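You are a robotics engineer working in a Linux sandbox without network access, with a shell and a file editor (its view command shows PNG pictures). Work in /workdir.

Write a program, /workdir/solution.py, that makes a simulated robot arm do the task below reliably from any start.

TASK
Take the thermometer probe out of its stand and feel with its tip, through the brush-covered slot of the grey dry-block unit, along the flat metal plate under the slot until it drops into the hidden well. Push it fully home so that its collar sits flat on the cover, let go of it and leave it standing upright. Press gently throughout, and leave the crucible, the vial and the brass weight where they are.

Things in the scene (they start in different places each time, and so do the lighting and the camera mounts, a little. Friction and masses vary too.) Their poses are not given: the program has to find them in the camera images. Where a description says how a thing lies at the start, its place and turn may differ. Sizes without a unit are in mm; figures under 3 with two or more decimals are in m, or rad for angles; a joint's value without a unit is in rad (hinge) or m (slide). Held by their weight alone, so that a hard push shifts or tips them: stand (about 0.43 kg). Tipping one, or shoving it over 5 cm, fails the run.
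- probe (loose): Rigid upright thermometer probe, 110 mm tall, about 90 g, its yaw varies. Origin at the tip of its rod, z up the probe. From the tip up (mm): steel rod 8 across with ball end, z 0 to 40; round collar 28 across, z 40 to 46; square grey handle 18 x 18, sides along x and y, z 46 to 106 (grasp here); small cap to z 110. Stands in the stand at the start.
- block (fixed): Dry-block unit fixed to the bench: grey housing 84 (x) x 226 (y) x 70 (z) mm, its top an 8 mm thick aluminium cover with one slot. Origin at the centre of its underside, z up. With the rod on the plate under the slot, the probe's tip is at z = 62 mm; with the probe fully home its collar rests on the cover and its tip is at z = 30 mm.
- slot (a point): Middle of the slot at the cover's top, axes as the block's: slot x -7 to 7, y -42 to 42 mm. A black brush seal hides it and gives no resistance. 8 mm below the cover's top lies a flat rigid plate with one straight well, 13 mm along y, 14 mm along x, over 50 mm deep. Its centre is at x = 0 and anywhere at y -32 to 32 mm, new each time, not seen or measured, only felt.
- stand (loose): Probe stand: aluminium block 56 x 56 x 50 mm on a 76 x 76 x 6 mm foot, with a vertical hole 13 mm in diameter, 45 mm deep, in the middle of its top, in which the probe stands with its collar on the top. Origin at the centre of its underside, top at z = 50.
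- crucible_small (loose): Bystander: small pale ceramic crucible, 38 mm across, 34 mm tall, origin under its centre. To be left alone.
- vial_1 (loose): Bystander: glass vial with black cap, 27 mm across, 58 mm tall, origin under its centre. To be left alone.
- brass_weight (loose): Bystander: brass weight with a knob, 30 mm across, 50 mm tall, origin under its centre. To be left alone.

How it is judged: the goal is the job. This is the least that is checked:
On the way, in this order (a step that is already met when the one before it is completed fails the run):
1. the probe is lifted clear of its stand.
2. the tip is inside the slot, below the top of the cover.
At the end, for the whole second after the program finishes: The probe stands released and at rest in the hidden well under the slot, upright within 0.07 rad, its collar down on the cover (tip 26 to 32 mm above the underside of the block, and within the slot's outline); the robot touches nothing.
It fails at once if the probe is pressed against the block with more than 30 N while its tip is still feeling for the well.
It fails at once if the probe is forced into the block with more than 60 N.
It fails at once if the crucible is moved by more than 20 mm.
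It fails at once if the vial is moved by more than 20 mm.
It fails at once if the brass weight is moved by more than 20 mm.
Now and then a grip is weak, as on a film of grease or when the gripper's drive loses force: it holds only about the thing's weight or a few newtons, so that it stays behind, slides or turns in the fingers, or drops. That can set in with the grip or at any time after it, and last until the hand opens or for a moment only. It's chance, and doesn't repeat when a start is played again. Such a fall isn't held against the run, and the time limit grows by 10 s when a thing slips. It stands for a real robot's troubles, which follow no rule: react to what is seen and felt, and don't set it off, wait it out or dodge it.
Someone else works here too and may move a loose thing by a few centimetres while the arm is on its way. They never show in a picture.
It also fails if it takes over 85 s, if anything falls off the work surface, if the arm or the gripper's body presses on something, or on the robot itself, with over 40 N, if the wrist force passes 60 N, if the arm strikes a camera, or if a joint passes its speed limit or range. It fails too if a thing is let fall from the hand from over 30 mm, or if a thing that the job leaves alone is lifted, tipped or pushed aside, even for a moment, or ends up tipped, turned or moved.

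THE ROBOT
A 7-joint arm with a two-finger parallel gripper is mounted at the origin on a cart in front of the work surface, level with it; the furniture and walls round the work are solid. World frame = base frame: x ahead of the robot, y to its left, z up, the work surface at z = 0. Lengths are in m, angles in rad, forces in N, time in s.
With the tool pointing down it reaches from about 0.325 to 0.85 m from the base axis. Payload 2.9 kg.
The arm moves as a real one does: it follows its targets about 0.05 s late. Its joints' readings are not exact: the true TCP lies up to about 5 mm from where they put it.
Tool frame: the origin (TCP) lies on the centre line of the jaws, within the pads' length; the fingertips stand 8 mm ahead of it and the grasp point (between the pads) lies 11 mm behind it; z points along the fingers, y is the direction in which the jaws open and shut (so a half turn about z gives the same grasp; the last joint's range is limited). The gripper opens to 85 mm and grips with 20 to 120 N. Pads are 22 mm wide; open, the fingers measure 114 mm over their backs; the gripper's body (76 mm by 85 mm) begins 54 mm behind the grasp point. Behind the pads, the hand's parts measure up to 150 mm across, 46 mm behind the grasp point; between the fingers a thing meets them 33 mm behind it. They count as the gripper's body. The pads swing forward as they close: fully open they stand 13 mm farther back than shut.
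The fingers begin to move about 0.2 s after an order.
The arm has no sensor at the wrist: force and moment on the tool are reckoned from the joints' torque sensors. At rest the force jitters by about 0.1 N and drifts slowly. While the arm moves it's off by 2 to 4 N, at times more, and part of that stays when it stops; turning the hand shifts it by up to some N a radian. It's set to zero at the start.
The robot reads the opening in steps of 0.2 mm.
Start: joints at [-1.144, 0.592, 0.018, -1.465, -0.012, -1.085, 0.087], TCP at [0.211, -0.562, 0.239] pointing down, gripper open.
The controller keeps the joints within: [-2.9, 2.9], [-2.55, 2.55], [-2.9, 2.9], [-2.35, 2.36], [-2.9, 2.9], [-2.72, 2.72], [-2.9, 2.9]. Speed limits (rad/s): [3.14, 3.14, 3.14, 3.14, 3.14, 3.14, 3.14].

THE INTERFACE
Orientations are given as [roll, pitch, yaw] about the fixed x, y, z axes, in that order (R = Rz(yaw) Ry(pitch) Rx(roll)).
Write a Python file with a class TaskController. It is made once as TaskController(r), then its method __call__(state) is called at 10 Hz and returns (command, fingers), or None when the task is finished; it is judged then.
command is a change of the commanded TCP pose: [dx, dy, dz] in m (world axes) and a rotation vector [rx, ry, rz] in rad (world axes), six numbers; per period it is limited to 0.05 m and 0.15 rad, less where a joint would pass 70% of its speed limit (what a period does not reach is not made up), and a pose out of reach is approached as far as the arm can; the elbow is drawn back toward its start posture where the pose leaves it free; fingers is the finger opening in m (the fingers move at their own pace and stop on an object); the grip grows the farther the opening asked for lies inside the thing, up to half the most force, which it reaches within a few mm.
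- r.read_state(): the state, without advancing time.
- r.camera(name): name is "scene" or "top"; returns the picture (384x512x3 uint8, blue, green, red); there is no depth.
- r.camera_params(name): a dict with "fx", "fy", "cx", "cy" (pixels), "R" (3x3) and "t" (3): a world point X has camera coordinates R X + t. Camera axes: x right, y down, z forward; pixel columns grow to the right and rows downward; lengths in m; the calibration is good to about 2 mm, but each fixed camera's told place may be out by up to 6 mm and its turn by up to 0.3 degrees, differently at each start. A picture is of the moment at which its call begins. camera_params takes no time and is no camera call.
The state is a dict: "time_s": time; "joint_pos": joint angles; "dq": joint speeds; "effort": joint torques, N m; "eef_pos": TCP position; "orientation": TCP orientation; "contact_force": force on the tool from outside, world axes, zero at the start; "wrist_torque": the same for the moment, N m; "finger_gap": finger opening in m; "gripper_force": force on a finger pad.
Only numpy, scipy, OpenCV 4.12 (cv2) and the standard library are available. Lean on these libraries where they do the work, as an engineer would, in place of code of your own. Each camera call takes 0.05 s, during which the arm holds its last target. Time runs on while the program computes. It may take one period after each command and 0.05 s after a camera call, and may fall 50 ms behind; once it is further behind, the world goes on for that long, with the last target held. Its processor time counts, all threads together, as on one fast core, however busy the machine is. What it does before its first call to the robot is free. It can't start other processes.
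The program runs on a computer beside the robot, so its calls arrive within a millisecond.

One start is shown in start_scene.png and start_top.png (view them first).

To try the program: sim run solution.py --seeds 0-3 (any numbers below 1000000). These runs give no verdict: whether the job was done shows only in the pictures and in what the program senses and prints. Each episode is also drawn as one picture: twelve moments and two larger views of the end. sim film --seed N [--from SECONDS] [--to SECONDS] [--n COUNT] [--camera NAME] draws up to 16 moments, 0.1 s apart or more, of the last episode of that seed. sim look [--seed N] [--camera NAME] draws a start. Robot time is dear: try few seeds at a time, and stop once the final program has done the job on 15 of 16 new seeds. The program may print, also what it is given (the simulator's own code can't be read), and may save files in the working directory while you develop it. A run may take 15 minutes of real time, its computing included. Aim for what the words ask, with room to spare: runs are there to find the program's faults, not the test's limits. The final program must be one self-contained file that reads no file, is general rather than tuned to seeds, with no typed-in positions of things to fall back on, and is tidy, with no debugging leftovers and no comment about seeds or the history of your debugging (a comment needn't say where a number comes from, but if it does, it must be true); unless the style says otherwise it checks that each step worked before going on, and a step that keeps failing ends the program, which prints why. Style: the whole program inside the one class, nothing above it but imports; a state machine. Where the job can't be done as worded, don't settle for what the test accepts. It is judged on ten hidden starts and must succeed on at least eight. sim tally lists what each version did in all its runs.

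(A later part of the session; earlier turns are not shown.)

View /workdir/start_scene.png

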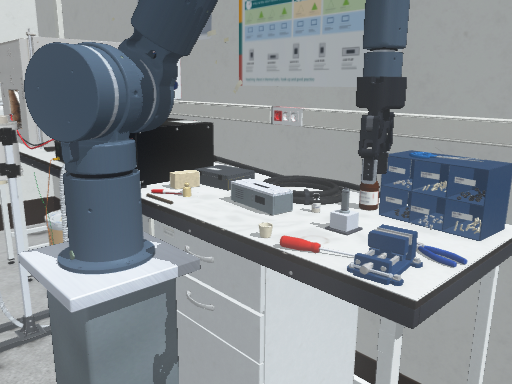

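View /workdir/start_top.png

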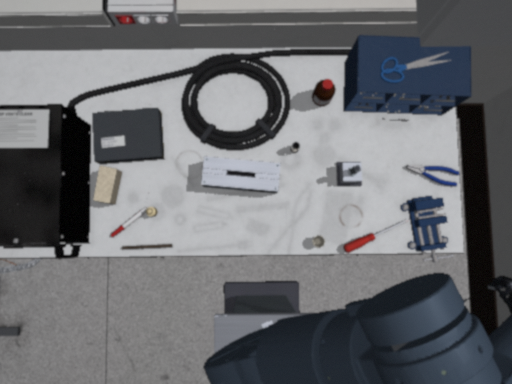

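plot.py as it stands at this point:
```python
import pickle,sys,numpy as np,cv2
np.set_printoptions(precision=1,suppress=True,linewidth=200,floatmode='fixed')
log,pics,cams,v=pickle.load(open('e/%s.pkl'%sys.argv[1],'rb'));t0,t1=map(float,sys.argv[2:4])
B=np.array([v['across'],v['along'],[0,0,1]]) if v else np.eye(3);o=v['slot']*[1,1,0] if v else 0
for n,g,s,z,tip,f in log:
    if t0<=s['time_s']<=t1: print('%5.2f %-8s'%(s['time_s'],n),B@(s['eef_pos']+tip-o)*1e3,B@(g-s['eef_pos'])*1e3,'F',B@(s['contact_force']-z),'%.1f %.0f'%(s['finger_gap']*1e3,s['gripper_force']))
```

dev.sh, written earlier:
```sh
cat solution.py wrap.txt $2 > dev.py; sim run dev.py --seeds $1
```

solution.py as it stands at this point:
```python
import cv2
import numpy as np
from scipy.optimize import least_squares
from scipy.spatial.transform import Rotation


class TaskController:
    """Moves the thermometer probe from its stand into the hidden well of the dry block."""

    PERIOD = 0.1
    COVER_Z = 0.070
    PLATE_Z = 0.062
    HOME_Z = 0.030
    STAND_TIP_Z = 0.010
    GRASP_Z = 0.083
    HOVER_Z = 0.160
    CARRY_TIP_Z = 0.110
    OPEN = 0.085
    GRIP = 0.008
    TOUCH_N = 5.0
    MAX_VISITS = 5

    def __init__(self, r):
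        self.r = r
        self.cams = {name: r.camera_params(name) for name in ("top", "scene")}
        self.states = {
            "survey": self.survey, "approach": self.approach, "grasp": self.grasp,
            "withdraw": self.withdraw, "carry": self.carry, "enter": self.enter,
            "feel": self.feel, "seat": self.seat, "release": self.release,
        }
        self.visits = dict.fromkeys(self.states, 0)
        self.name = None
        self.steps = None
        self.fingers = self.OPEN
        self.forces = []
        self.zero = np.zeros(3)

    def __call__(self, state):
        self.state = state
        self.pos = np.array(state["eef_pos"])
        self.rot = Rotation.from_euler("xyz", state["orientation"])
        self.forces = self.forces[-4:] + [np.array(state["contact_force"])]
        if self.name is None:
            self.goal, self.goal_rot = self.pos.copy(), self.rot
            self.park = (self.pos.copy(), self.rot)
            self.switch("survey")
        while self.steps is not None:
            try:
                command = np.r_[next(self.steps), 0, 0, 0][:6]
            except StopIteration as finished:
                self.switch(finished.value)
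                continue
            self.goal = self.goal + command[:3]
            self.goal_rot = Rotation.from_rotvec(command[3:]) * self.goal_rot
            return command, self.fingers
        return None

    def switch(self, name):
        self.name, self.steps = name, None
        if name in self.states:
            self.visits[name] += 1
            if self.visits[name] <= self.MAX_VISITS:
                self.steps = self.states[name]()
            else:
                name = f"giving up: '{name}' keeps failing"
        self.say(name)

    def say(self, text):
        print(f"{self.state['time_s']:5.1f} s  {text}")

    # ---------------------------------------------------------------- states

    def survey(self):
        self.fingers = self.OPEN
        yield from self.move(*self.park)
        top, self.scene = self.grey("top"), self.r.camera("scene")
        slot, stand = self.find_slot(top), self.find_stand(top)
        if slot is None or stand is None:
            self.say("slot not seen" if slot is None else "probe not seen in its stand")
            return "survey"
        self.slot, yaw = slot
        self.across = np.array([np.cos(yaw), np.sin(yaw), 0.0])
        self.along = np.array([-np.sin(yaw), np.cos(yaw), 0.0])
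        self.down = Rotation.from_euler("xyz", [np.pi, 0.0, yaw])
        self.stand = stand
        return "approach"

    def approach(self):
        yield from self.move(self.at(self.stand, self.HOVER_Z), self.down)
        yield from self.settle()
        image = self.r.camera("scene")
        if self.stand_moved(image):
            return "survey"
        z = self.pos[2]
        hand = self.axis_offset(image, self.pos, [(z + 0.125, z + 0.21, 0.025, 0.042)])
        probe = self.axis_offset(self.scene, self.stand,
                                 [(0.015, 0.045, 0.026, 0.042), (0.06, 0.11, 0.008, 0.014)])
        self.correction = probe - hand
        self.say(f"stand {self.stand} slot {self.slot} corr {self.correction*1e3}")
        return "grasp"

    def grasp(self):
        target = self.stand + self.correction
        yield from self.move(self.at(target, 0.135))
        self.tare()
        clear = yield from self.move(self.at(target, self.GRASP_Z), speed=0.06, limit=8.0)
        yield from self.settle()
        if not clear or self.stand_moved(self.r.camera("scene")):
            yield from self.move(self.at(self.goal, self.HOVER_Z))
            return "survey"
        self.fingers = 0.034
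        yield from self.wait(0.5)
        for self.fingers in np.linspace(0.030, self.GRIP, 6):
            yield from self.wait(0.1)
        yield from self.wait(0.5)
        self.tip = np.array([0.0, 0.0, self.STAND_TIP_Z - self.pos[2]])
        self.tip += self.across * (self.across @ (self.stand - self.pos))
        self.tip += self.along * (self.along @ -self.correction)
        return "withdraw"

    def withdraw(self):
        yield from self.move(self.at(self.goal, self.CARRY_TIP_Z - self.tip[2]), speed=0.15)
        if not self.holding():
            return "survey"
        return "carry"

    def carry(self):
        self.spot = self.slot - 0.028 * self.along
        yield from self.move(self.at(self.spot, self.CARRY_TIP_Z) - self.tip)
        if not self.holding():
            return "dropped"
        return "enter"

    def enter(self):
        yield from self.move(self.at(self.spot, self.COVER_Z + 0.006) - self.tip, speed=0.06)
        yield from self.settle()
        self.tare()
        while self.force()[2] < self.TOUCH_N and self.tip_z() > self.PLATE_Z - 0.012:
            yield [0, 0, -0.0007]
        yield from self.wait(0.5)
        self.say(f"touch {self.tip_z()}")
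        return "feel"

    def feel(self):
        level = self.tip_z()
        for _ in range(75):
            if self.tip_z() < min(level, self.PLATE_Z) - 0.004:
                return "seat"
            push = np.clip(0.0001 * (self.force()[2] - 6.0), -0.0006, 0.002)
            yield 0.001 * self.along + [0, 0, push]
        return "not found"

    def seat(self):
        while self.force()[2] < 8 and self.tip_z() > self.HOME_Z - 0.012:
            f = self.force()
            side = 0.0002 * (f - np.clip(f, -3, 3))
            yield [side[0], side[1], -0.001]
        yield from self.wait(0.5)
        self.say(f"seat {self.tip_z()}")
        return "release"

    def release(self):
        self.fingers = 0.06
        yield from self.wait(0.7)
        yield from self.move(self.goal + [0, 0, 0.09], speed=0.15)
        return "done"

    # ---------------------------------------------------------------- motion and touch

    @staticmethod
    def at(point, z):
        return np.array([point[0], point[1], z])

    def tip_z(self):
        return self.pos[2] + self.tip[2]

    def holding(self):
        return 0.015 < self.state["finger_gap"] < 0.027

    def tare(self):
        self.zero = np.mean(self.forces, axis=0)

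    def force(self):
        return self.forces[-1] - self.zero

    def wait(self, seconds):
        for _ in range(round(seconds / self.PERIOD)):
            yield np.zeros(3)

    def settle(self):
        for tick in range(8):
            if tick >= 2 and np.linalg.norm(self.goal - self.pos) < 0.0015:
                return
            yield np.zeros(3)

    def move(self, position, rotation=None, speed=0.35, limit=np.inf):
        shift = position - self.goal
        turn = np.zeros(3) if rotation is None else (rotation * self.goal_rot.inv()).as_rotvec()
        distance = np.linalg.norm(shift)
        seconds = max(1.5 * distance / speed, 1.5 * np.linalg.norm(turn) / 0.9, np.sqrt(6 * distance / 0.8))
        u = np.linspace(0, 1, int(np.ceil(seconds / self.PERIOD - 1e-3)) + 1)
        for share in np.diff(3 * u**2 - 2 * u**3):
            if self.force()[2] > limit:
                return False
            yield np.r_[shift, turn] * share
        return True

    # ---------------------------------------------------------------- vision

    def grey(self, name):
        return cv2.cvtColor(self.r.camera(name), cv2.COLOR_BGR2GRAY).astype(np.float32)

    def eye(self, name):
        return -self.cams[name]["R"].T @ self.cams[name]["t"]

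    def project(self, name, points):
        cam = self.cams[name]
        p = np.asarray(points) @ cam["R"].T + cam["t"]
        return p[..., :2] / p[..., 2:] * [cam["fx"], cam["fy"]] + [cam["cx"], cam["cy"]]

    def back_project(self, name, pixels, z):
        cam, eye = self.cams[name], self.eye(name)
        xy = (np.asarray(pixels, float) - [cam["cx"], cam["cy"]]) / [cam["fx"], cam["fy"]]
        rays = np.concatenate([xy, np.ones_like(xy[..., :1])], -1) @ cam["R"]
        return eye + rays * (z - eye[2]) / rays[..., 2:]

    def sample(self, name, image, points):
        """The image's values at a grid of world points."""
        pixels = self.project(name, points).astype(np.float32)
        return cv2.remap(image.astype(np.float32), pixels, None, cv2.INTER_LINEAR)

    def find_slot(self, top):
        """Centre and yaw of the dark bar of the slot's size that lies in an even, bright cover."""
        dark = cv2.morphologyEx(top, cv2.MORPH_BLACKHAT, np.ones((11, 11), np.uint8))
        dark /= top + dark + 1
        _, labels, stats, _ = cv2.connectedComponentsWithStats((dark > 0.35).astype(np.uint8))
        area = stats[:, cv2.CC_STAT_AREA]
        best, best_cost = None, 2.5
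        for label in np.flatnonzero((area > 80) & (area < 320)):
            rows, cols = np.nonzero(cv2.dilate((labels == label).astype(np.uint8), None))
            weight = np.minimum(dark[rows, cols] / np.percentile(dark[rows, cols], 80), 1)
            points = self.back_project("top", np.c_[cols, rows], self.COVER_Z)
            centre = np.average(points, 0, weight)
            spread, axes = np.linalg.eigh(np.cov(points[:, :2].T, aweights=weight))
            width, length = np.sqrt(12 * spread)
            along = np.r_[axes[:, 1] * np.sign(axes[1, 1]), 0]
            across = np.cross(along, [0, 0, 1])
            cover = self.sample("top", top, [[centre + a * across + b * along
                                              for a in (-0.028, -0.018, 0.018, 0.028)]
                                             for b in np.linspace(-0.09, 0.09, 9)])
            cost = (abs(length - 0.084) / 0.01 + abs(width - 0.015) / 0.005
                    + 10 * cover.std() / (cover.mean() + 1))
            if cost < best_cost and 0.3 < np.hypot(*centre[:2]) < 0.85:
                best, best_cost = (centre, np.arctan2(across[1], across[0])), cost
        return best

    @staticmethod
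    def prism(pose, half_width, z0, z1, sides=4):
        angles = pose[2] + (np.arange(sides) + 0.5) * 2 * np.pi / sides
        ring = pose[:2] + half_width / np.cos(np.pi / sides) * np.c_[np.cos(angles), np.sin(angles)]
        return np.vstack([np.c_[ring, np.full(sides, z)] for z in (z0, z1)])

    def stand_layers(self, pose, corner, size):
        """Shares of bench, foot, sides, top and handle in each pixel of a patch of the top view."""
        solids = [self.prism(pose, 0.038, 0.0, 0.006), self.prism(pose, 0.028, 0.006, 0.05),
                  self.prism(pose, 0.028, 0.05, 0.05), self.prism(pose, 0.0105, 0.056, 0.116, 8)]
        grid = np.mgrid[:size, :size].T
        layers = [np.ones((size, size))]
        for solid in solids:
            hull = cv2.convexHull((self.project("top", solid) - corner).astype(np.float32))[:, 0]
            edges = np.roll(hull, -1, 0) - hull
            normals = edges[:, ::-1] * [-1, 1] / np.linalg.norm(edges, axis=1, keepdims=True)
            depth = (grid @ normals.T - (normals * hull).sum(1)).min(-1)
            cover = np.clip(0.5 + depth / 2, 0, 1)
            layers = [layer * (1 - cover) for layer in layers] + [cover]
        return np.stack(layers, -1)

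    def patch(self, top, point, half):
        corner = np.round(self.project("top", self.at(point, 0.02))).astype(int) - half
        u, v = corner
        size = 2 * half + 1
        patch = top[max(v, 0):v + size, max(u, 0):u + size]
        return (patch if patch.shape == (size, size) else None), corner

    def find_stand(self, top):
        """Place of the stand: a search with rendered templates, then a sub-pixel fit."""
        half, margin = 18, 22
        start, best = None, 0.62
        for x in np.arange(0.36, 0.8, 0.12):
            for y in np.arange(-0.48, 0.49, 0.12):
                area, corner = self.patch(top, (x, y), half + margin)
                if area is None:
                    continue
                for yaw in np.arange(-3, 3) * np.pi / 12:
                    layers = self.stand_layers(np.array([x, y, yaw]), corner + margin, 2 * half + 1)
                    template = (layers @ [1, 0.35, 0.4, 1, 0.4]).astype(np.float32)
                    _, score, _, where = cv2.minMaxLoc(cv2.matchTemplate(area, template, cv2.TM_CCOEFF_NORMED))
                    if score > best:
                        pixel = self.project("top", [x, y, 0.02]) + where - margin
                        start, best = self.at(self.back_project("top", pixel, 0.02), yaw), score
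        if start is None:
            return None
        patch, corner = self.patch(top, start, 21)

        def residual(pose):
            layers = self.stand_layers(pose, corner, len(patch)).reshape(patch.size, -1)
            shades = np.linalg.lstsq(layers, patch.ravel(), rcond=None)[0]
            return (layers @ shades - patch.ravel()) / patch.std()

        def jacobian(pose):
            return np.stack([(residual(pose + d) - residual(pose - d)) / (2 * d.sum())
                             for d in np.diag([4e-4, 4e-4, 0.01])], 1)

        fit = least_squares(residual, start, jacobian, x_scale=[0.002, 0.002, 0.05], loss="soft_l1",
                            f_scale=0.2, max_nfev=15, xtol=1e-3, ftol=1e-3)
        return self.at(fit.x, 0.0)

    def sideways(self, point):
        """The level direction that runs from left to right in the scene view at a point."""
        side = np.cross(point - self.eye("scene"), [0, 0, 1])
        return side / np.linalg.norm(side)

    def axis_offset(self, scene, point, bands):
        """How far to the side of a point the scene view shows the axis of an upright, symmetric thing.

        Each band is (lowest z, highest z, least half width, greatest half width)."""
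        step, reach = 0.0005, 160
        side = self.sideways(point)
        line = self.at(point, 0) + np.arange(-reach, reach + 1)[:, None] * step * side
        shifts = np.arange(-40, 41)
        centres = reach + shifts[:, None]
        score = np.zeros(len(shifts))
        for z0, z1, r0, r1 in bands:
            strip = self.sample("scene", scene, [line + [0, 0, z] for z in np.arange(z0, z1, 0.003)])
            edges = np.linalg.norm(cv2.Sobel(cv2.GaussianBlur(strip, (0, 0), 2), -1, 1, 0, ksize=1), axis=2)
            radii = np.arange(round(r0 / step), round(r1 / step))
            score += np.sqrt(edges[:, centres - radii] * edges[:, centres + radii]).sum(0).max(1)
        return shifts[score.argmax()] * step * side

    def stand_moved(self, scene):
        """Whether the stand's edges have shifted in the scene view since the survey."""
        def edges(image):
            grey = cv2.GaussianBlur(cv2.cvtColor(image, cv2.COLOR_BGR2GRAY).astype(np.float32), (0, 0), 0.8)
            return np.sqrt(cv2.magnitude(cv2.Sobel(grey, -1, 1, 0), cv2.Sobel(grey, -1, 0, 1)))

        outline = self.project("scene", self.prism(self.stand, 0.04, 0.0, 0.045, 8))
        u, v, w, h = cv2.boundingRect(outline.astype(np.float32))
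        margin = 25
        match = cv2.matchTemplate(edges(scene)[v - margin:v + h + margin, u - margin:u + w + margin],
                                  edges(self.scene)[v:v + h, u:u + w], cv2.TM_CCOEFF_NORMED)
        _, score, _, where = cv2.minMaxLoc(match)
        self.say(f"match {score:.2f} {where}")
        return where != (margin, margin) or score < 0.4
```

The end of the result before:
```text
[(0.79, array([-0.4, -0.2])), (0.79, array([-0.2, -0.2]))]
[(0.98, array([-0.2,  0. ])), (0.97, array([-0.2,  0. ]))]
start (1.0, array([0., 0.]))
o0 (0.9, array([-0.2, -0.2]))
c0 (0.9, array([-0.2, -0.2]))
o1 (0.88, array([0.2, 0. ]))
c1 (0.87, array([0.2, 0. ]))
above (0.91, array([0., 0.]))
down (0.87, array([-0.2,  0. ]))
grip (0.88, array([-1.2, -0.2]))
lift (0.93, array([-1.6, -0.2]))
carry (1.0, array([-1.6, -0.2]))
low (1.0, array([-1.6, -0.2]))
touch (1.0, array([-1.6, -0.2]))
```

```bash
cd /workdir; cat > ed.py <<'E'
import re
s=open('solution.py').read()
def rep(name,new):
    global s
    m=re.search(r'^    def %s\(.*?(?=^    def |^    @|^    # ---|\Z)'%name,s,re.S|re.M)
    s=s[:m.start()]+new.strip('\n')+'\n\n'+s[m.end():]
def save(): open('solution.py','w').write(s.rstrip()+'\n')
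E
cat > e1.py <<'E'
exec(open('ed.py').read())
rep('stand_moved','''
    def stand_moved(self, scene):
        """Whether the stand's foot has shifted in the scene view since the survey."""
        def edges(image):
            grey = cv2.cvtColor(image, cv2.COLOR_BGR2GRAY).astype(np.float32)
            grey = np.log(cv2.GaussianBlur(grey, (0, 0), 0.7) + 10)
            return np.tanh(np.dstack([cv2.Sobel(grey, -1, 1, 0), cv2.Sobel(grey, -1, 0, 1)]))

        outline = self.project("scene", self.prism(self.stand, 0.05, 0.0, 0.012, 8))
        u, v, w, h = cv2.boundingRect(outline.astype(np.float32))
        margin, zoom = 25, 5
        match = cv2.matchTemplate(edges(scene)[v - margin:v + h + margin, u - margin:u + w + margin],
                                  edges(self.scene)[v:v + h, u:u + w], cv2.TM_CCORR_NORMED)
        _, score, _, where = cv2.minMaxLoc(cv2.resize(match, None, fx=zoom, fy=zoom, interpolation=cv2.INTER_CUBIC))
        shift = (np.array(where) - zoom // 2) / zoom - margin
        self.say(f"match {score:.2f} {shift}")
        return score < 0.45 or np.linalg.norm(shift) > 1.1
''')
rep('withdraw','''
    def withdraw(self):
        for _ in range(4):
            yield [0, 0, 0.001]
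        yield from self.move(self.at(self.goal, self.CARRY_TIP_Z - self.tip[2]), speed=0.15)
        if not self.holding():
            return "survey"
        return "carry"
''')
rep('enter','''
    def enter(self):
        for offset in (0.0, 0.005, -0.005, 0.010, -0.010, 0.015, -0.015):
            above = self.at(self.spot + offset * self.across, self.COVER_Z + 0.005)
            yield from self.move(above - self.tip, speed=0.08)
            yield from self.settle()
            self.tare()
            touched = yield from self.press(self.PLATE_Z - 0.010)
            self.say(f"touch {touched} {self.tip_z()}")
            if not self.holding():
                return "dropped"
            if not touched:
                self.level = self.PLATE_Z
                return "seat"
            if self.tip_z() < self.PLATE_Z + 0.003:
                self.heading = 1
                return "feel"
            yield from self.move(self.at(self.goal, above[2] - self.tip[2]))
        return "no slot"
''')
rep('feel','''
    def feel(self):
        self.level = self.tip_z()
        turns, pace = 0, 0.0
        while self.tip_z() > self.level - 0.0045:
            if not self.holding():
                return "dropped"
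            force = self.force()
            forward = self.heading * self.along
            if force @ forward < -9.0 or (self.pos + self.tip - self.slot) @ forward > 0.042:
                turns, pace, self.heading = turns + 1, 0.0, -self.heading
                if turns == 2:
                    return "no well"
                yield 0.002 * -forward
                continue
            pace = min(pace + 0.0002, 0.001) if 2.0 < force[2] < 12.0 else 0.0003
            push = np.clip(0.00007 * (force[2] - 6.0), -0.0005, 0.001)
            if push > 0 and force[2] < 14.0 and self.goal[2] - self.pos[2] > 0.001:
                push = 0.0
            yield pace * forward + self.across * (self.across @ self.give()) + [0, 0, push]
        yield from self.move(self.goal + 0.001 * self.heading * self.along)
        return "seat"
''')
rep('seat','''
    def seat(self):
        home = self.level - (self.PLATE_Z - self.HOME_Z)
        touched = yield from self.press(home + 0.003, 0.009)
        if not touched:
            touched = yield from self.press(home - 0.020, 0.005)
        self.say(f"seat {touched} {self.tip_z()} {home}")
        if not self.holding() or not touched:
            return "dropped"
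        if self.tip_z() > home + 0.005:
            return "feel"
        return "release"
''')
rep('force','''
    def force(self):
        return self.forces[-1] - self.zero

    def give(self):
        """A level step that yields to a sideways force on the probe."""
        force = self.force() * [1, 1, 0]
        size = np.linalg.norm(force)
        return force / max(size, 1e-6) * np.clip(0.00015 * (size - 3.0), 0, 0.001)

    def press(self, floor, speed=0.007):
        """Lowers the tip until it bears on something (True) or reaches the floor height (False)."""
        while self.tip_z() > floor:
            if self.force()[2] < self.TOUCH_N:
                yield self.give() - [0, 0, speed * self.PERIOD]
                continue
            for _ in range(3):
                yield self.give() + [0, 0, np.clip(0.00005 * (self.force()[2] - 8.0), 0, 0.002)]
            if np.mean(self.forces[-3:], axis=0)[2] - self.zero[2] > self.TOUCH_N - 1.0:
                return True
        return False
''')
s=s.replace('self.forces = []\n','self.forces = []\n        self.heading = 1\n')
save()
E
python3 e1.py
cat >> wrap.txt <<'E'
    def switch(s,name):
        if name in('carry','enter','feel','seat','release'): s.r.camera('scene')
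        super().switch(name)
E
bash dev.sh 3-8 | grep -v -e ' survey' -e ' approach' -e ' grasp' -e drawn
```

```text
seed 3: ran (21.92 s, 0.17 s of it while the program computed)
  peaks (forces smoothed over 0.04 s; joint_speed as a share of its limit): {'wrist_N': 10.41, 'joint_speed': 0.17}
  printed:
    LOG 2723109454
      2.9 s  match 0.79 [-0.4 -0.2]
      2.9 s  stand [ 0.54326381 -0.24248004  0.        ] slot [0.52665952 0.03379755 0.07      ] corr [-2.91376358  4.06324793  0.        ]
      5.3 s  match 0.79 [-0.2 -0.2]
      7.0 s  withdraw
      8.4 s  carry
      9.8 s  enter
     13.9 s  touch True 0.05991523151394583
     13.9 s  feel
     15.5 s  seat
     18.9 s  seat True 0.029722182067881672 0.02791523151394583
     18.9 s  release
     20.5 s  done
seed 4: ran (35.88 s, 0.33 s of it while the program computed)
  peaks (forces smoothed over 0.04 s; joint_speed as a share of its limit): {'wrist_N': 15.4, 'joint_speed': 0.21}
  printed:
    LOG 2722974519
      2.9 s  match 0.85 [0.2 0. ]
      2.9 s  stand [ 0.41495658 -0.16337735  0.        ] slot [0.47400737 0.10835087 0.07      ] corr [ 3.38410263 -3.68074021  0.        ]
      5.4 s  match 0.83 [ 0.2 -0.2]
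      7.1 s  withdraw
     12.9 s  match 0.86 [0.2 0. ]
     12.9 s  stand [ 0.41370682 -0.16582087  0.        ] slot [0.47398431 0.10826276 0.07      ] corr [ 3.04337371 -3.31479622  0.        ]
     15.6 s  match 0.83 [ 0.2 -0.2]
     17.2 s  withdraw
     18.6 s  carry
     20.1 s  enter
     23.4 s  touch True 0.061053603804870474
     23.4 s  feel
     29.2 s  seat
     32.8 s  seat True 0.029604121585230417 0.029053603804870473
     32.8 s  release
     34.5 s  done
seed 5: ran (28.56 s, 0.16 s of it while the program computed)
  peaks (forces smoothed over 0.04 s; joint_speed as a share of its limit): {'wrist_N': 14.75, 'joint_speed': 0.19}
  printed:
    LOG 2723117912
      3.0 s  match 0.95 [-0.2 -0.2]
      3.0 s  stand [ 0.52825691 -0.18840052  0.        ] slot [0.51409746 0.14698878 0.07      ] corr [ 0.30529959 -0.39596999  0.        ]
      5.5 s  match 0.91 [0. 0.]
      7.2 s  withdraw
      8.6 s  carry
     10.2 s  enter
     14.7 s  touch False 0.0518559630195302
     14.7 s  seat
     15.1 s  seat True 0.05147517514809363 0.03
     15.1 s  feel
     22.1 s  seat
     25.5 s  seat True 0.020303497716459715 0.019475175148093632
     25.5 s  release
     27.2 s  done
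seed 6: ran (28.42 s, 0.17 s of it while the program computed)
  peaks (forces smoothed over 0.04 s; joint_speed as a share of its limit): {'wrist_N': 12.25, 'joint_speed': 0.18}
  printed:
    LOG 2722981312
      2.7 s  match 0.98 [-0.2  0. ]
      2.7 s  stand [ 0.4997814  -0.16730552  0.        ] slot [0.49909556 0.1003739  0.07      ] corr [-2.23173604  2.69617407  0.        ]
      5.1 s  match 0.96 [-0.2  0. ]
      6.8 s  withdraw
      8.2 s  carry
      9.6 s  enter
     13.6 s  touch True 0.061292332985028966
     13.6 s  feel
     21.9 s  seat
     25.4 s  seat True 0.029858732299327784 0.029292332985028965
     25.4 s  release
     27.0 s  done
seed 7: ran (23.21 s, 0.16 s of it while the program computed)
  peaks (forces smoothed over 0.04 s; joint_speed as a share of its limit): {'wrist_N': 12.75, 'joint_speed': 0.21}
  printed:
    LOG 2740495958
      2.5 s  match 0.85 [-0.2  0. ]
      2.5 s  stand [ 0.54314831 -0.25879801  0.        ] slot [0.5250011  0.14735621 0.07      ] corr [-1.42007021  2.05752258 -0.        ]
      5.0 s  match 0.81 [-0.2 -0.2]
      6.7 s  withdraw
      8.1 s  carry
      9.8 s  enter
     13.2 s  touch True 0.06137181599994927
     13.2 s  feel
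     16.5 s  seat
     20.2 s  seat True 0.029920957028479425 0.02937181599994927
     20.2 s  release
     21.8 s  done
seed 8: ran (28.22 s, 0.17 s of it while the program computed)
  peaks (forces smoothed over 0.04 s; joint_speed as a share of its limit): {'wrist_N': 12.39, 'joint_speed': 0.2}
  printed:
    LOG 2746261497
      3.0 s  match 0.79 [0. 0.]
      3.0 s  stand [ 0.47649808 -0.18806103  0.        ] slot [0.48429813 0.18266139 0.07      ] corr [-0.31317912  0.38976799  0.        ]
      5.3 s  match 0.78 [0.2 0. ]
      7.0 s  withdraw
      8.4 s  carry
     10.1 s  enter
     13.5 s  touch True 0.061216632392238096
     13.5 s  feel
     21.6 s  seat
     25.2 s  seat True 0.029811477601964065 0.029216632392238095
     25.2 s  release
     26.8 s  done
6 run
```

```bash
cd /workdir; python3 plot.py 2722974519 6.3 8.6; echo; python3 plot.py 2723117912 12.5 27.3 | awk 'NR<45||NR%3==0'; echo; python3 plot.py 2723109454 12.8 16.2
cat > crops.py <<'E'
import pickle,cv2,numpy as np,sys
from solution import TaskController as T
c=T.__new__(T);rows=[]
for f in sys.argv[1:]:
    log,pics,c.cams,v=pickle.load(open('e/%s.pkl'%f,'rb'));L=[]
    P=[p for p in pics if p[0]=='scene'];bg=P[0][3]
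    last={p[1]:p for p in P}
    for k in('withdraw','carry','enter','seat','done'):
        n,_,st,im=last[k];u,w=c.project('scene',st['eef_pos']).astype(int)
        a=im[w-18:w+42,u-18:u+18];b=cv2.absdiff(im,bg)[w-18:w+42,u-18:u+18]
        L+=[cv2.resize(x,None,fx=5,fy=5,interpolation=cv2.INTER_NEAREST) for x in(a,np.clip(b*3.,0,255).astype(np.uint8))]
    rows.append(np.hstack(L))
cv2.imwrite('pics/S.png',np.vstack(rows))
E
python3 crops.py 2723109454 2722974519 2723117912 2722981312 2740495958 2746261497
```

View /workdir/pics/S.png

```text
 6.37 grasp    [  26.9 -280.1   83.4] [ 0.8  0.6 -0.4] F [ 0.2 -1.0  0.1] 25.5 1
 6.47 grasp    [  26.9 -280.3   83.5] [ 0.8  0.8 -0.5] F [-0.5 -0.3 -2.0] 22.0 32
 6.57 grasp    [  26.9 -280.5   83.5] [ 0.8  1.0 -0.5] F [-0.3  0.0  1.0] 21.0 58
 6.67 grasp    [  26.7 -280.3   83.4] [ 1.0  0.8 -0.4] F [ 1.1 -0.4 -2.0] 17.4 41
 6.77 grasp    [  26.5 -280.3   83.3] [ 1.2  0.8 -0.3] F [ 1.9 -0.4 -1.9] 18.0 3
 6.87 grasp    [  26.5 -280.3   83.3] [ 1.2  0.8 -0.3] F [ 1.9 -0.3 -1.8] 18.0 3
 6.97 grasp    [  26.5 -280.3   83.3] [ 1.2  0.8 -0.3] F [ 2.0 -0.6 -2.0] 18.0 3
 7.07 withdraw [  23.4 -277.8   10.0] [ 1.1  0.8 -0.3] F [ 1.6 -0.5 -1.6] 18.0 3
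 7.17 withdraw [  23.3 -277.8   10.2] [1.2 0.8 0.5] F [ 2.2  0.3 -2.1] 18.0 3
 7.27 withdraw [  22.9 -277.8   10.6] [1.6 0.8 1.1] F [ 1.9  0.7 -1.6] 18.0 3
 7.37 withdraw [  22.4 -277.8   11.0] [2.0 0.8 1.7] F [ 1.8  2.3 -2.3] 18.0 3
 7.47 withdraw [  22.0 -277.9   11.3] [2.5 0.9 2.4] F [ 0.8  1.0 -3.6] 18.0 3
 7.57 withdraw [  21.2 -277.9   11.9] [3.3 0.9 4.5] F [-0.3  0.8 -3.9] 18.0 2
 7.67 withdraw [  20.5 -277.9   16.2] [4.0 0.9 7.4] F [-0.6 -0.0 -5.5] 18.0 2
 7.77 withdraw [  21.3 -277.8   27.0] [3.1 0.8 7.5] F [ 1.0  0.4 -4.4] 18.0 1
 7.87 withdraw [  22.6 -277.0   41.0] [1.9 0.0 6.5] F [ 0.1  1.5 -3.4] 17.8 2
 7.97 withdraw [  23.0 -276.4   55.7] [ 1.5 -0.6  6.1] F [ 0.0 -0.3 -2.8] 12.1 0
 8.07 withdraw [  23.1 -276.4   70.5] [ 1.4 -0.6  5.6] F [-0.1  0.7 -2.7] 7.9 0
 8.17 withdraw [  23.2 -276.3   84.5] [ 1.3 -0.7  4.7] F [ 1.0  0.1 -4.0] 7.9 0
 8.27 withdraw [  23.3 -276.4   96.9] [ 1.2 -0.6  3.0] F [-0.1  0.2 -2.3] 7.9 0
 8.37 withdraw [  23.7 -277.0  106.2] [ 0.7 -0.0  1.1] F [ 0.3  0.7 -3.2] 7.9 0
 8.47 survey   [  23.9 -277.2  110.9] [ 0.6  0.2 -0.9] F [-0.9  0.0 -2.6] 7.9 0
 8.57 survey   [  23.3 -277.7  111.3] [ 0.6 -2.5 -0.9] F [ 0.3 -0.0 -3.9] 7.9 0

12.56 enter    [ -0.8 -28.5  66.8] [ 0.7  0.5 -0.9] F [-2.2 -0.4  0.3] 17.8 10
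12.66 enter    [ -0.9 -28.6  66.0] [ 0.9  0.6 -0.8] F [-0.8 -0.6  0.6] 17.8 10
12.76 enter    [ -1.6 -29.0  65.0] [ 1.5  1.0 -0.5] F [-2.3  0.6  0.4] 17.8 10
12.86 enter    [ -1.3 -28.9  64.5] [ 1.2  0.9 -0.7] F [-1.5  0.6  2.6] 17.8 10
12.96 enter    [ -1.2 -28.9  63.9] [ 1.1  0.9 -0.8] F [-0.0  0.1  2.3] 17.8 10
13.06 enter    [ -1.0 -28.8  63.2] [ 1.0  0.8 -0.8] F [-1.0  0.0  1.8] 17.8 10
13.16 enter    [ -0.9 -28.6  62.5] [ 0.8  0.6 -0.8] F [-1.4 -1.3  1.1] 17.8 10
13.26 enter    [ -0.8 -28.6  61.9] [ 0.7  0.5 -0.9] F [-0.6 -1.3  1.2] 17.8 10
13.36 enter    [ -0.8 -28.5  61.1] [ 0.8  0.5 -0.8] F [ 0.8 -0.0  1.0] 17.8 10
13.46 enter    [ -1.6 -28.7  60.1] [ 1.5  0.7 -0.5] F [-1.1  0.0  0.6] 17.8 10
13.56 enter    [ -1.3 -28.7  59.5] [ 1.3  0.7 -0.6] F [-1.2  0.5  0.6] 17.8 10
13.66 enter    [ -1.2 -28.7  58.9] [ 1.1  0.7 -0.7] F [-0.4  0.1  1.6] 17.8 10
13.76 enter    [ -1.0 -28.7  58.2] [ 1.0  0.7 -0.7] F [-0.0 -0.1  1.1] 17.8 10
13.86 enter    [ -0.9 -28.6  57.6] [ 0.8  0.6 -0.8] F [ 0.7 -0.1  1.6] 17.8 10
13.96 enter    [ -0.7 -28.6  57.0] [ 0.7  0.6 -0.9] F [-0.4  0.1  3.5] 17.8 10
14.06 enter    [ -1.6 -28.8  55.9] [ 1.5  0.8 -0.5] F [-0.4 -0.8  2.3] 17.8 10
14.16 enter    [ -1.4 -28.8  55.3] [ 1.4  0.8 -0.6] F [-0.7  0.3  1.4] 17.8 10
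14.26 enter    [ -1.3 -28.8  54.6] [ 1.2  0.8 -0.6] F [-0.1  0.9  1.5] 17.8 10
14.36 enter    [ -1.1 -28.8  54.0] [ 1.0  0.8 -0.7] F [-1.1  0.2  0.6] 17.8 10
14.46 enter    [ -0.9 -28.7  53.4] [ 0.9  0.7 -0.8] F [-1.4 -0.5  1.4] 17.8 10
14.56 enter    [ -0.8 -28.6  52.7] [ 0.7  0.6 -0.8] F [-1.9  0.1  1.8] 17.8 10
14.66 seat     [ -1.2 -28.7  51.9] [ 1.2  0.7 -0.7] F [-1.4  1.1  1.7] 17.8 10
14.81 seat     [ -1.2 -28.8  51.6] [ 1.1  0.8 -1.3] F [-3.5 -0.6 11.6] 17.2 62
14.91 seat     [ -1.1 -28.7  51.4] [ 1.0  0.7 -0.9] F [-4.3  0.6 16.2] 17.2 62
15.01 seat     [ -1.2 -28.8  51.4] [ 0.8  0.8 -0.6] F [-4.6  0.4 15.2] 17.2 62
15.11 feel     [ -1.2 -28.8  51.5] [ 0.6  0.8 -0.2] F [-4.5  0.4 13.8] 17.2 62
15.26 feel     [ -1.3 -28.7  51.5] [0.5 1.0 0.3] F [-3.4  0.1 12.9] 17.2 62
15.36 feel     [ -1.4 -28.6  51.5] [0.5 1.3 0.8] F [-2.0 -0.6 10.7] 17.2 62
15.46 feel     [ -1.4 -28.6  51.5] [0.5 1.7 1.1] F [-1.6 -1.3  9.8] 17.2 62
15.56 feel     [ -1.5 -28.4  51.6] [0.6 2.2 1.0] F [-0.5 -2.2  9.2] 17.2 62
15.66 feel     [ -1.8 -27.7  51.6] [0.9 2.4 1.0] F [ 0.5 -2.4  8.7] 17.2 62
15.76 feel     [ -2.1 -27.0  51.6] [1.2 2.7 1.0] F [ 0.1 -2.3  8.5] 17.2 62
15.86 feel     [ -2.5 -26.2  51.6] [1.6 2.9 1.0] F [-0.7 -0.2  8.4] 17.2 62
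15.96 feel     [ -2.8 -25.4  51.6] [1.9 3.1 1.0] F [-0.4 -1.7  8.0] 17.2 62
16.06 feel     [ -3.2 -24.6  51.6] [2.3 3.3 1.0] F [-0.3 -2.7  7.9] 17.2 62
16.16 feel     [ -3.5 -23.9  51.6] [2.6 3.6 1.0] F [ 0.2 -3.5  7.7] 17.2 62
16.26 feel     [ -3.8 -23.1  51.6] [3.0 3.8 1.0] F [ 1.4 -3.0  6.9] 17.2 62
16.36 feel     [ -4.1 -22.4  51.5] [3.3 4.1 1.1] F [ 1.3 -3.4  9.4] 17.2 62
16.46 feel     [ -3.9 -21.7  51.4] [3.1 4.4 1.2] F [-0.1 -4.7 15.1] 17.2 63
16.56 feel     [ -3.7 -20.7  51.4] [2.9 3.7 1.8] F [ 0.1 -3.4 12.7] 17.2 63
16.66 feel     [ -3.5 -20.2  51.5] [2.7 3.5 1.8] F [-1.5 -1.6 12.4] 17.2 62
16.76 feel     [ -3.5 -19.8  51.5] [2.6 3.4 1.7] F [-1.4 -3.2 11.7] 17.2 62
16.86 feel     [ -3.4 -19.3  51.6] [2.6 3.4 1.7] F [-2.3 -2.8 11.1] 17.2 62
16.96 feel     [ -3.4 -18.6  51.6] [2.5 3.4 1.6] F [-1.3 -2.2  7.2] 17.2 62
17.06 feel     [ -3.3 -17.7  51.7] [2.4 3.4 1.6] F [-2.4 -3.2  3.6] 17.2 61
17.36 feel     [ -2.6 -13.8  52.0] [1.6 1.8 0.4] F [-1.3  1.1 -0.2] 17.2 61
17.66 feel     [ -1.9 -13.1  51.8] [ 0.9  2.0 -0.7] F [-1.6 -0.7  1.4] 17.2 61
17.96 feel     [ -1.5 -12.1  51.6] [ 0.5  2.5 -1.1] F [-1.2 -1.0  6.1] 17.2 62
18.26 feel     [-1.0 -9.2 51.6] [-0.1  2.5 -0.9] F [-0.7 -2.5  5.8] 17.2 62
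18.56 feel     [-1.3 -6.7 51.6] [ 0.2  3.0 -1.0] F [-0.7 -2.1  7.4] 17.2 62
18.86 feel     [-1.7 -3.2 51.6] [ 0.6  2.5 -0.8] F [ 0.2 -2.0  6.8] 17.2 62
19.16 feel     [-1.9 -0.0 51.7] [ 0.8  2.3 -0.6] F [-1.9 -1.5  5.6] 17.2 62
19.46 feel     [-2.3  3.7 51.7] [ 1.2  1.6 -0.5] F [ 0.9 -3.1  5.9] 17.2 62
19.76 feel     [-2.5  6.9 51.7] [ 1.4  1.4 -0.3] F [ 0.6 -1.1  7.0] 17.2 62
20.06 feel     [-2.6 10.2 51.6] [ 1.5  1.1 -0.3] F [-1.5 -2.1  5.3] 17.2 62
20.36 feel     [-2.6 13.8 51.3] [1.5 0.6 0.0] F [-1.8 -0.7  1.0] 17.2 61
20.66 feel     [-2.5 14.5 50.8] [ 1.4  0.9 -0.5] F [-0.1 -0.1  2.7] 17.2 61
20.96 feel     [-2.9 15.7 49.9] [ 1.8  1.0 -0.3] F [-1.0 -0.3  1.7] 17.2 61
21.26 feel     [-3.1 16.2 49.1] [ 2.0  1.4 -0.5] F [ 1.3 -0.0  2.7] 17.2 61
21.56 feel     [-3.5 16.9 48.2] [ 2.4  1.8 -0.4] F [ 1.0 -0.1  0.5] 17.2 61
21.86 feel     [-2.5 18.5 47.1] [ 1.5  1.1 -0.6] F [-0.3  0.5 -0.8] 17.2 61
22.21 seat     [-2.2 20.5 46.2] [ 1.1  0.5 -1.1] F [-1.0  0.8 -1.0] 17.2 61
22.51 seat     [-1.2 21.0 43.7] [ 0.1 -0.1 -1.3] F [-1.6 -0.1  0.9] 17.2 61
22.81 seat     [-0.8 21.7 41.4] [-0.3 -0.8 -1.6] F [-1.4 -0.3  1.2] 17.2 61
23.11 seat     [-1.0 21.6 38.4] [-0.1 -0.7 -1.3] F [-1.1  0.2 -1.0] 17.2 61
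23.41 seat     [-2.2 21.3 35.2] [ 1.1 -0.4 -0.9] F [-0.8  0.1  1.6] 17.2 61
23.71 seat     [-2.5 21.2 32.5] [ 1.4 -0.3 -0.8] F [-1.6 -1.4  0.5] 17.2 61
24.01 seat     [-2.4 20.8 29.8] [ 1.2  0.1 -0.8] F [-1.2 -0.3  0.4] 17.2 61
24.31 seat     [-1.8 19.7 27.1] [ 0.7  1.2 -0.9] F [-1.0 -0.6 -0.1] 17.2 61
24.61 seat     [-2.0 19.8 24.4] [ 0.9  1.1 -0.9] F [-1.0 -0.3 -0.7] 17.2 61
24.91 seat     [-2.3 20.5 21.6] [ 1.2  0.4 -0.7] F [ 0.0  0.2 -1.3] 17.2 61
25.21 seat     [-2.3 20.5 20.3] [ 1.2  0.4 -1.0] F [-0.2 -1.3  7.6] 17.2 62
25.51 release  [-2.3 20.5 20.3] [ 1.2  0.4 -0.7] F [-1.9 -0.8 10.7] 17.2 62
25.86 release  [-2.7 20.5 19.6] [ 1.6  0.4 -0.0] F [-1.5  0.3  1.6] 30.5 0
26.16 release  [-2.4 20.6 19.9] [ 1.3  0.3 -0.2] F [-0.7 -0.1  0.5] 60.0 0
26.46 release  [-2.9 20.4 20.3] [ 1.8  0.5 10.7] F [ 0.6  1.5 -0.8] 60.0 0
26.76 release  [-3.7 20.3 63.6] [2.6 0.6 8.5] F [-0.2  0.3 -0.4] 60.0 0
27.06 release  [ -1.8  18.8 103.7] [0.7 2.1 2.8] F [ 0.9 -1.1  0.2] 60.0 0

12.87 enter    [  0.0 -28.4  65.7] [-0.0  0.4 -1.2] F [-1.5  1.1  0.8] 17.2 59
12.97 enter    [  0.2 -28.3  65.1] [-0.2  0.3 -1.3] F [ 0.1 -0.3 -1.0] 17.2 59
13.07 enter    [  0.4 -28.3  64.4] [-0.4  0.3 -1.3] F [-0.6  0.8 -0.6] 17.2 59
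13.17 enter    [  0.5 -28.3  63.8] [-0.5  0.3 -1.4] F [-1.2  0.6  0.2] 17.2 59
13.27 enter    [  0.7 -28.3  63.2] [-0.7  0.3 -1.5] F [-1.4 -0.4 -0.4] 17.2 59
13.37 enter    [  0.9 -28.3  62.5] [-0.9  0.3 -1.5] F [ 0.5  0.3 -1.1] 17.2 59
13.47 enter    [ -0.4 -28.4  61.3] [ 0.4  0.4 -1.0] F [-0.6  0.3  1.5] 17.2 59
13.57 enter    [ -0.5 -28.3  60.8] [ 0.5  0.3 -1.2] F [0.3 2.2 5.3] 17.2 59
13.67 enter    [ -0.4 -27.9  60.3] [ 0.4 -0.1 -0.7] F [1.5 3.2 6.1] 17.2 59
13.77 enter    [ -0.6 -27.6  60.0] [ 0.7 -0.4 -0.4] F [-0.4  3.5  4.0] 17.2 59
13.87 feel     [ -1.0 -27.6  59.9] [ 1.0 -0.3 -0.3] F [0.2 4.4 3.6] 17.2 59
14.02 feel     [ -1.2 -27.7  59.9] [ 1.2  0.0 -0.4] F [-0.3  5.4  5.2] 17.2 59
14.12 feel     [ -1.3 -27.7  59.9] [ 1.3  0.5 -0.5] F [-1.0  5.6  6.1] 17.2 59
14.22 feel     [ -1.3 -27.6  59.9] [ 1.3  1.0 -0.5] F [-0.4  4.6  6.6] 17.2 60
14.32 feel     [ -1.4 -27.3  59.9] [ 1.3  1.5 -0.5] F [-0.4  2.4  2.9] 17.2 59
14.42 feel     [ -1.6 -26.5  59.6] [ 1.5  1.6 -0.4] F [ 1.0 -2.0 -0.5] 17.2 59
14.52 feel     [ -1.9 -25.5  59.2] [ 1.8  0.9 -0.5] F [-1.2  1.2 -0.1] 17.2 59
14.62 feel     [ -1.3 -25.2  58.7] [ 1.2  0.9 -0.4] F [-1.5 -0.9 -1.4] 17.2 59
14.72 feel     [ -1.1 -24.6  58.4] [ 1.0  0.7 -0.5] F [-2.4  0.6 -0.5] 17.2 59
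14.82 feel     [ -1.0 -24.1  57.9] [ 0.9  0.5 -0.6] F [-1.3 -1.2 -0.7] 17.2 59
14.92 feel     [ -0.8 -23.6  57.6] [ 0.7  0.3 -0.7] F [-1.1 -0.6 -0.2] 17.2 59
15.02 feel     [ -1.9 -23.6  56.8] [ 1.8  0.6 -0.3] F [-1.8 -1.1 -0.7] 17.2 59
15.12 feel     [ -1.9 -23.8  56.5] [ 1.8  1.1 -0.5] F [-0.2 -2.1 -0.2] 17.2 59
15.22 feel     [ -1.7 -23.3  56.0] [ 1.6  0.8 -0.5] F [-0.0 -1.1  1.3] 17.2 59
15.32 feel     [ -1.6 -22.8  55.6] [ 1.5  0.7 -0.4] F [-0.7  0.1  1.0] 17.2 59
15.42 feel     [ -1.5 -22.4  55.3] [ 1.4  0.6 -0.5] F [ 0.2 -1.5  0.2] 17.2 59
15.52 seat     [ -1.5 -21.8  55.1] [ 1.4  1.0 -0.2] F [ 1.0 -1.0 -0.7] 17.2 59
15.67 seat     [ -1.4 -20.9  55.1] [ 1.4  0.0 -1.1] F [1.1 0.3 1.8] 17.2 59
15.77 seat     [ -0.6 -20.7  54.2] [ 0.5 -0.1 -1.1] F [ 2.2  0.0 -0.1] 17.2 59
15.87 seat     [ -0.7 -21.0  53.0] [ 0.6  0.1 -0.9] F [-0.4 -0.7  0.1] 17.2 59
15.97 seat     [ -1.1 -21.6  52.1] [ 1.1  0.8 -0.8] F [ 1.0 -0.9  2.2] 17.2 59
16.07 seat     [ -1.8 -21.5  51.0] [ 1.7  0.7 -0.6] F [-0.3 -0.8 -1.7] 17.2 59
16.17 seat     [ -1.5 -21.6  50.2] [ 1.4  0.7 -0.8] F [-0.8 -0.5  0.4] 17.2 59
```

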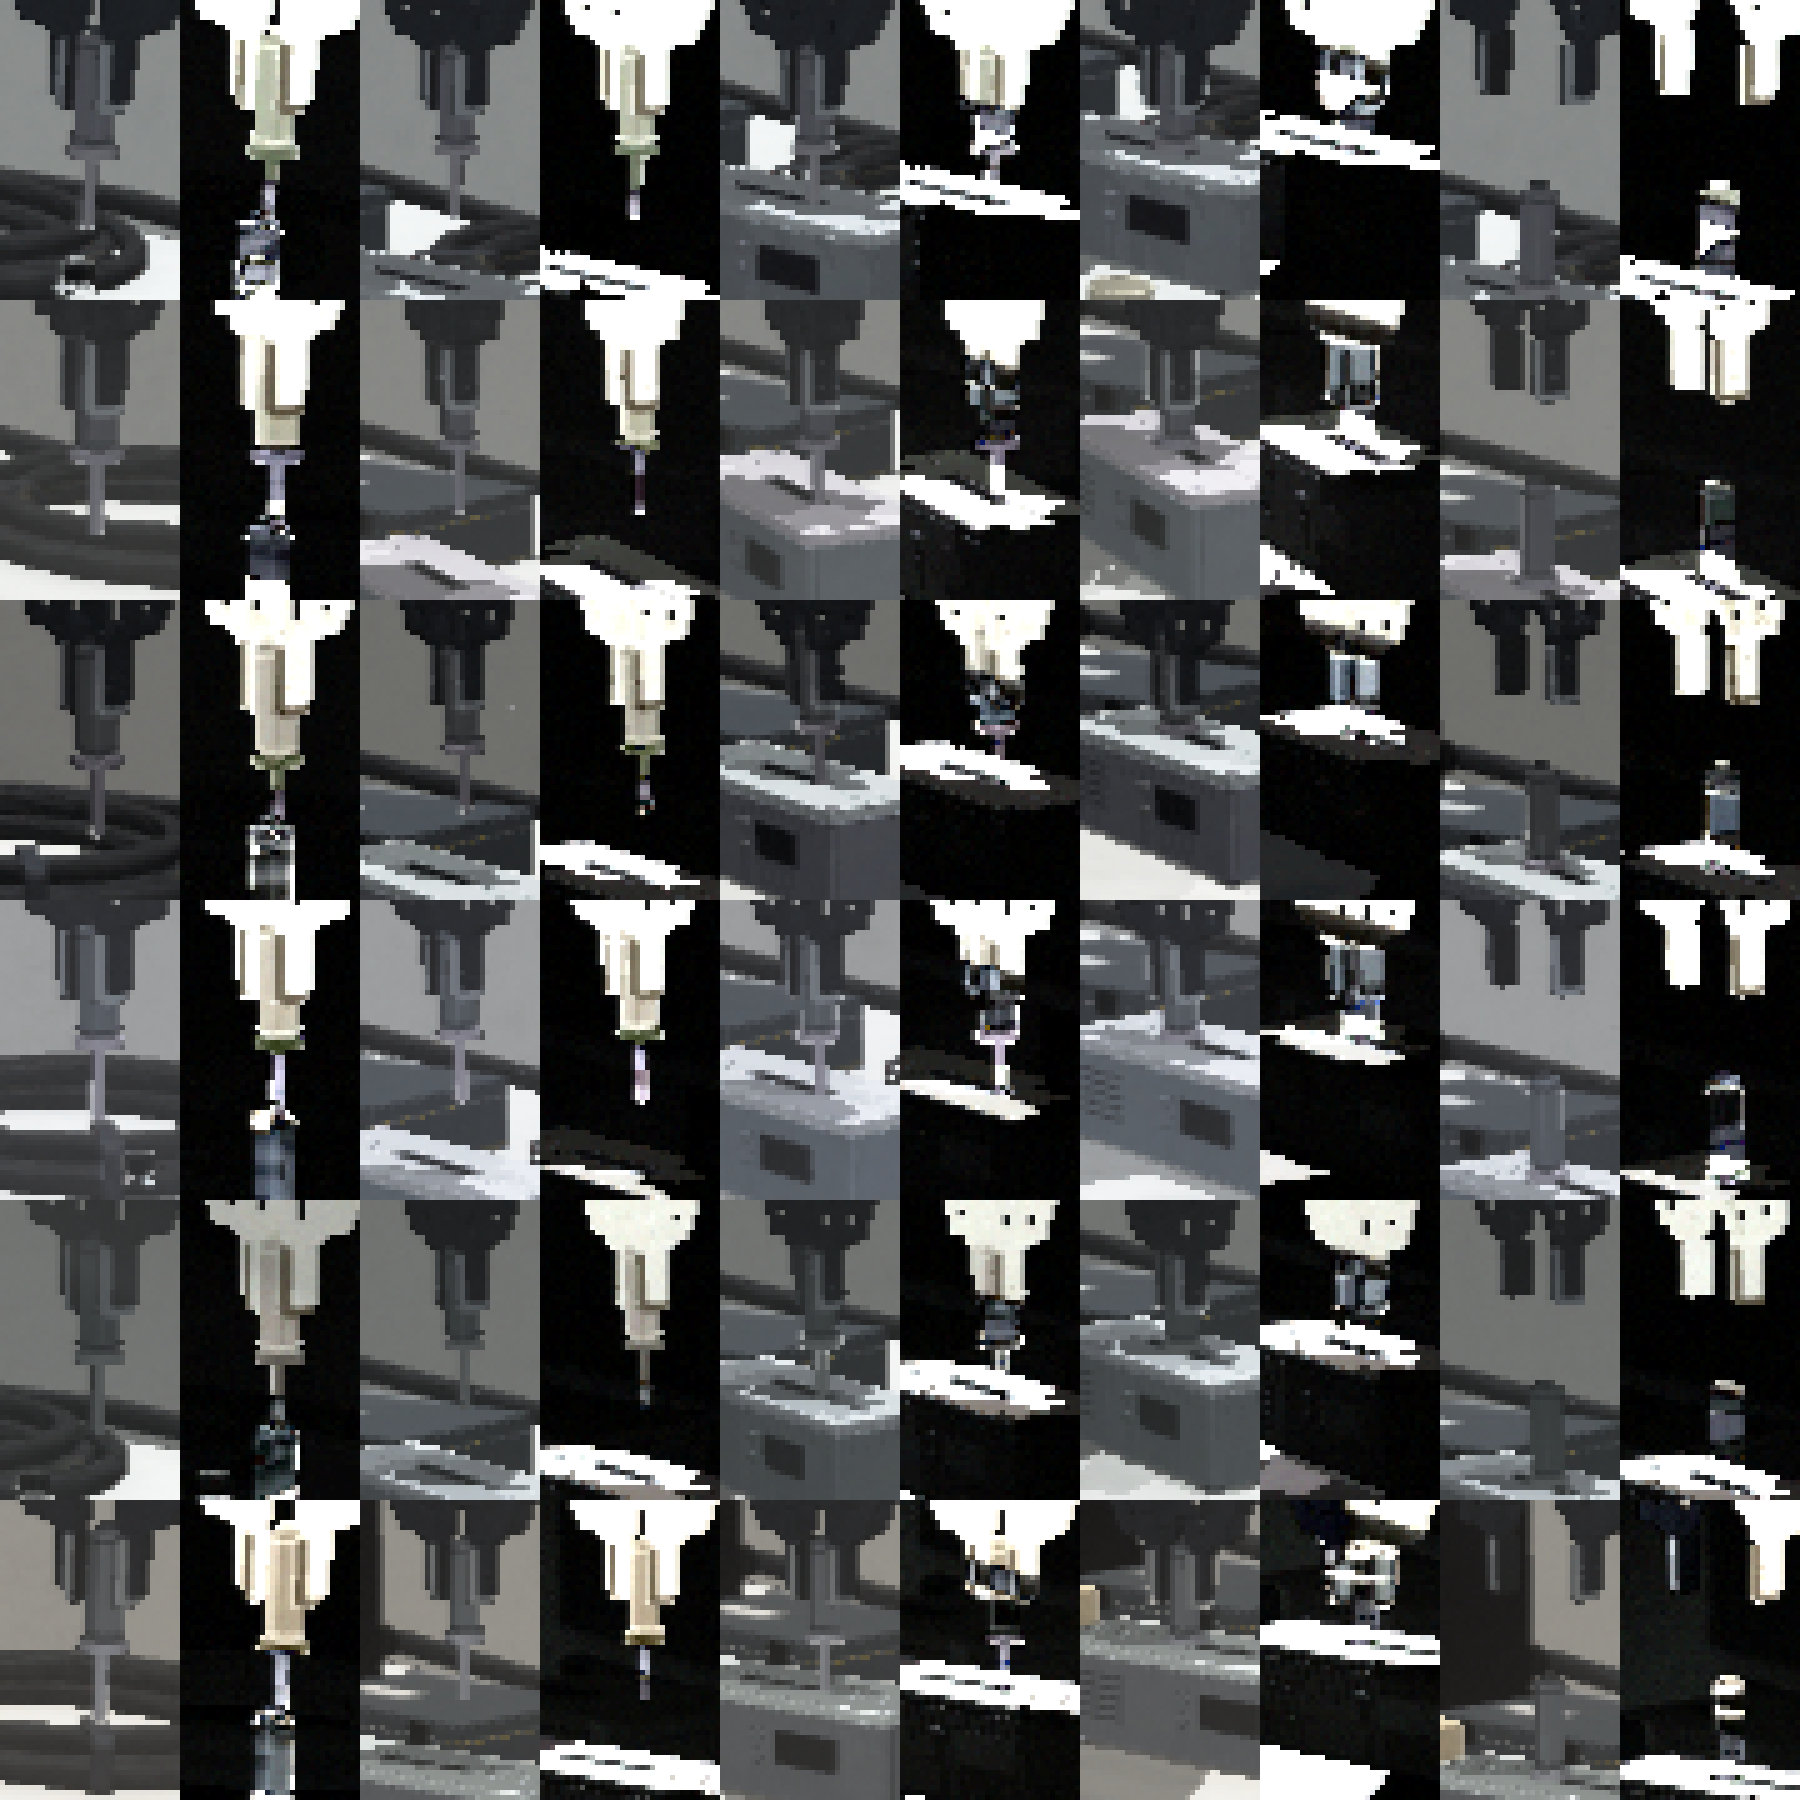

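```bash
cd /workdir; python3 plot.py 2723117912 6.4 12.6 | awk '{print $1,$2,$(NF-1),$NF}' | tr '\n' ';'; sim film --seed 5 --from 14.2 --to 15.2 --n 4 --camera top; sim film --seed 5 --camera foo
```

```text
6.46 grasp 25.5 0;6.56 grasp 21.2 0;6.66 grasp 17.6 36;6.76 grasp 17.2 58;6.86 grasp 17.6 32;6.96 grasp 17.8 11;7.06 grasp 17.8 10;7.16 withdraw 17.8 10;7.26 withdraw 17.8 10;7.36 withdraw 17.8 10;7.46 withdraw 17.8 10;7.56 withdraw 17.8 10;7.66 withdraw 17.8 10;7.76 withdraw 17.8 10;7.86 withdraw 17.8 10;7.96 withdraw 17.8 10;8.06 withdraw 17.8 10;8.16 withdraw 17.8 10;8.26 withdraw 17.8 10;8.36 withdraw 17.8 10;8.46 withdraw 17.8 10;8.56 carry 17.8 10;8.71 carry 17.8 10;8.81 carry 17.8 10;8.91 carry 17.8 10;9.01 carry 17.8 10;9.11 carry 17.8 10;9.21 carry 17.8 10;9.31 carry 17.8 10;9.41 carry 17.8 10;9.51 carry 17.8 10;9.61 carry 17.8 10;9.71 carry 17.8 10;9.81 carry 17.8 10;9.91 carry 17.8 10;10.01 carry 17.8 10;10.11 carry 17.8 10;10.21 enter 17.8 10;10.36 enter 17.8 10;10.46 enter 17.8 10;10.56 enter 17.8 10;10.66 enter 17.8 10;10.76 enter 17.8 10;10.86 enter 17.8 10;10.96 enter 17.8 10;11.06 enter 17.8 10;11.16 enter 17.8 10;11.26 enter 17.8 10;11.36 enter 17.8 10;11.46 enter 17.8 10;11.56 enter 17.8 10;11.66 enter 17.8 10;11.76 enter 17.8 10;11.86 enter 17.8 10;11.96 enter 17.8 10;12.06 enter 17.8 10;12.16 enter 17.8 10;12.26 enter 17.8 10;12.36 enter 17.8 10;12.46 enter 17.8 10;12.56 enter 17.8 10;picture: /workdir/pics/part_0_5.png
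refused: cameras: scene, top
```

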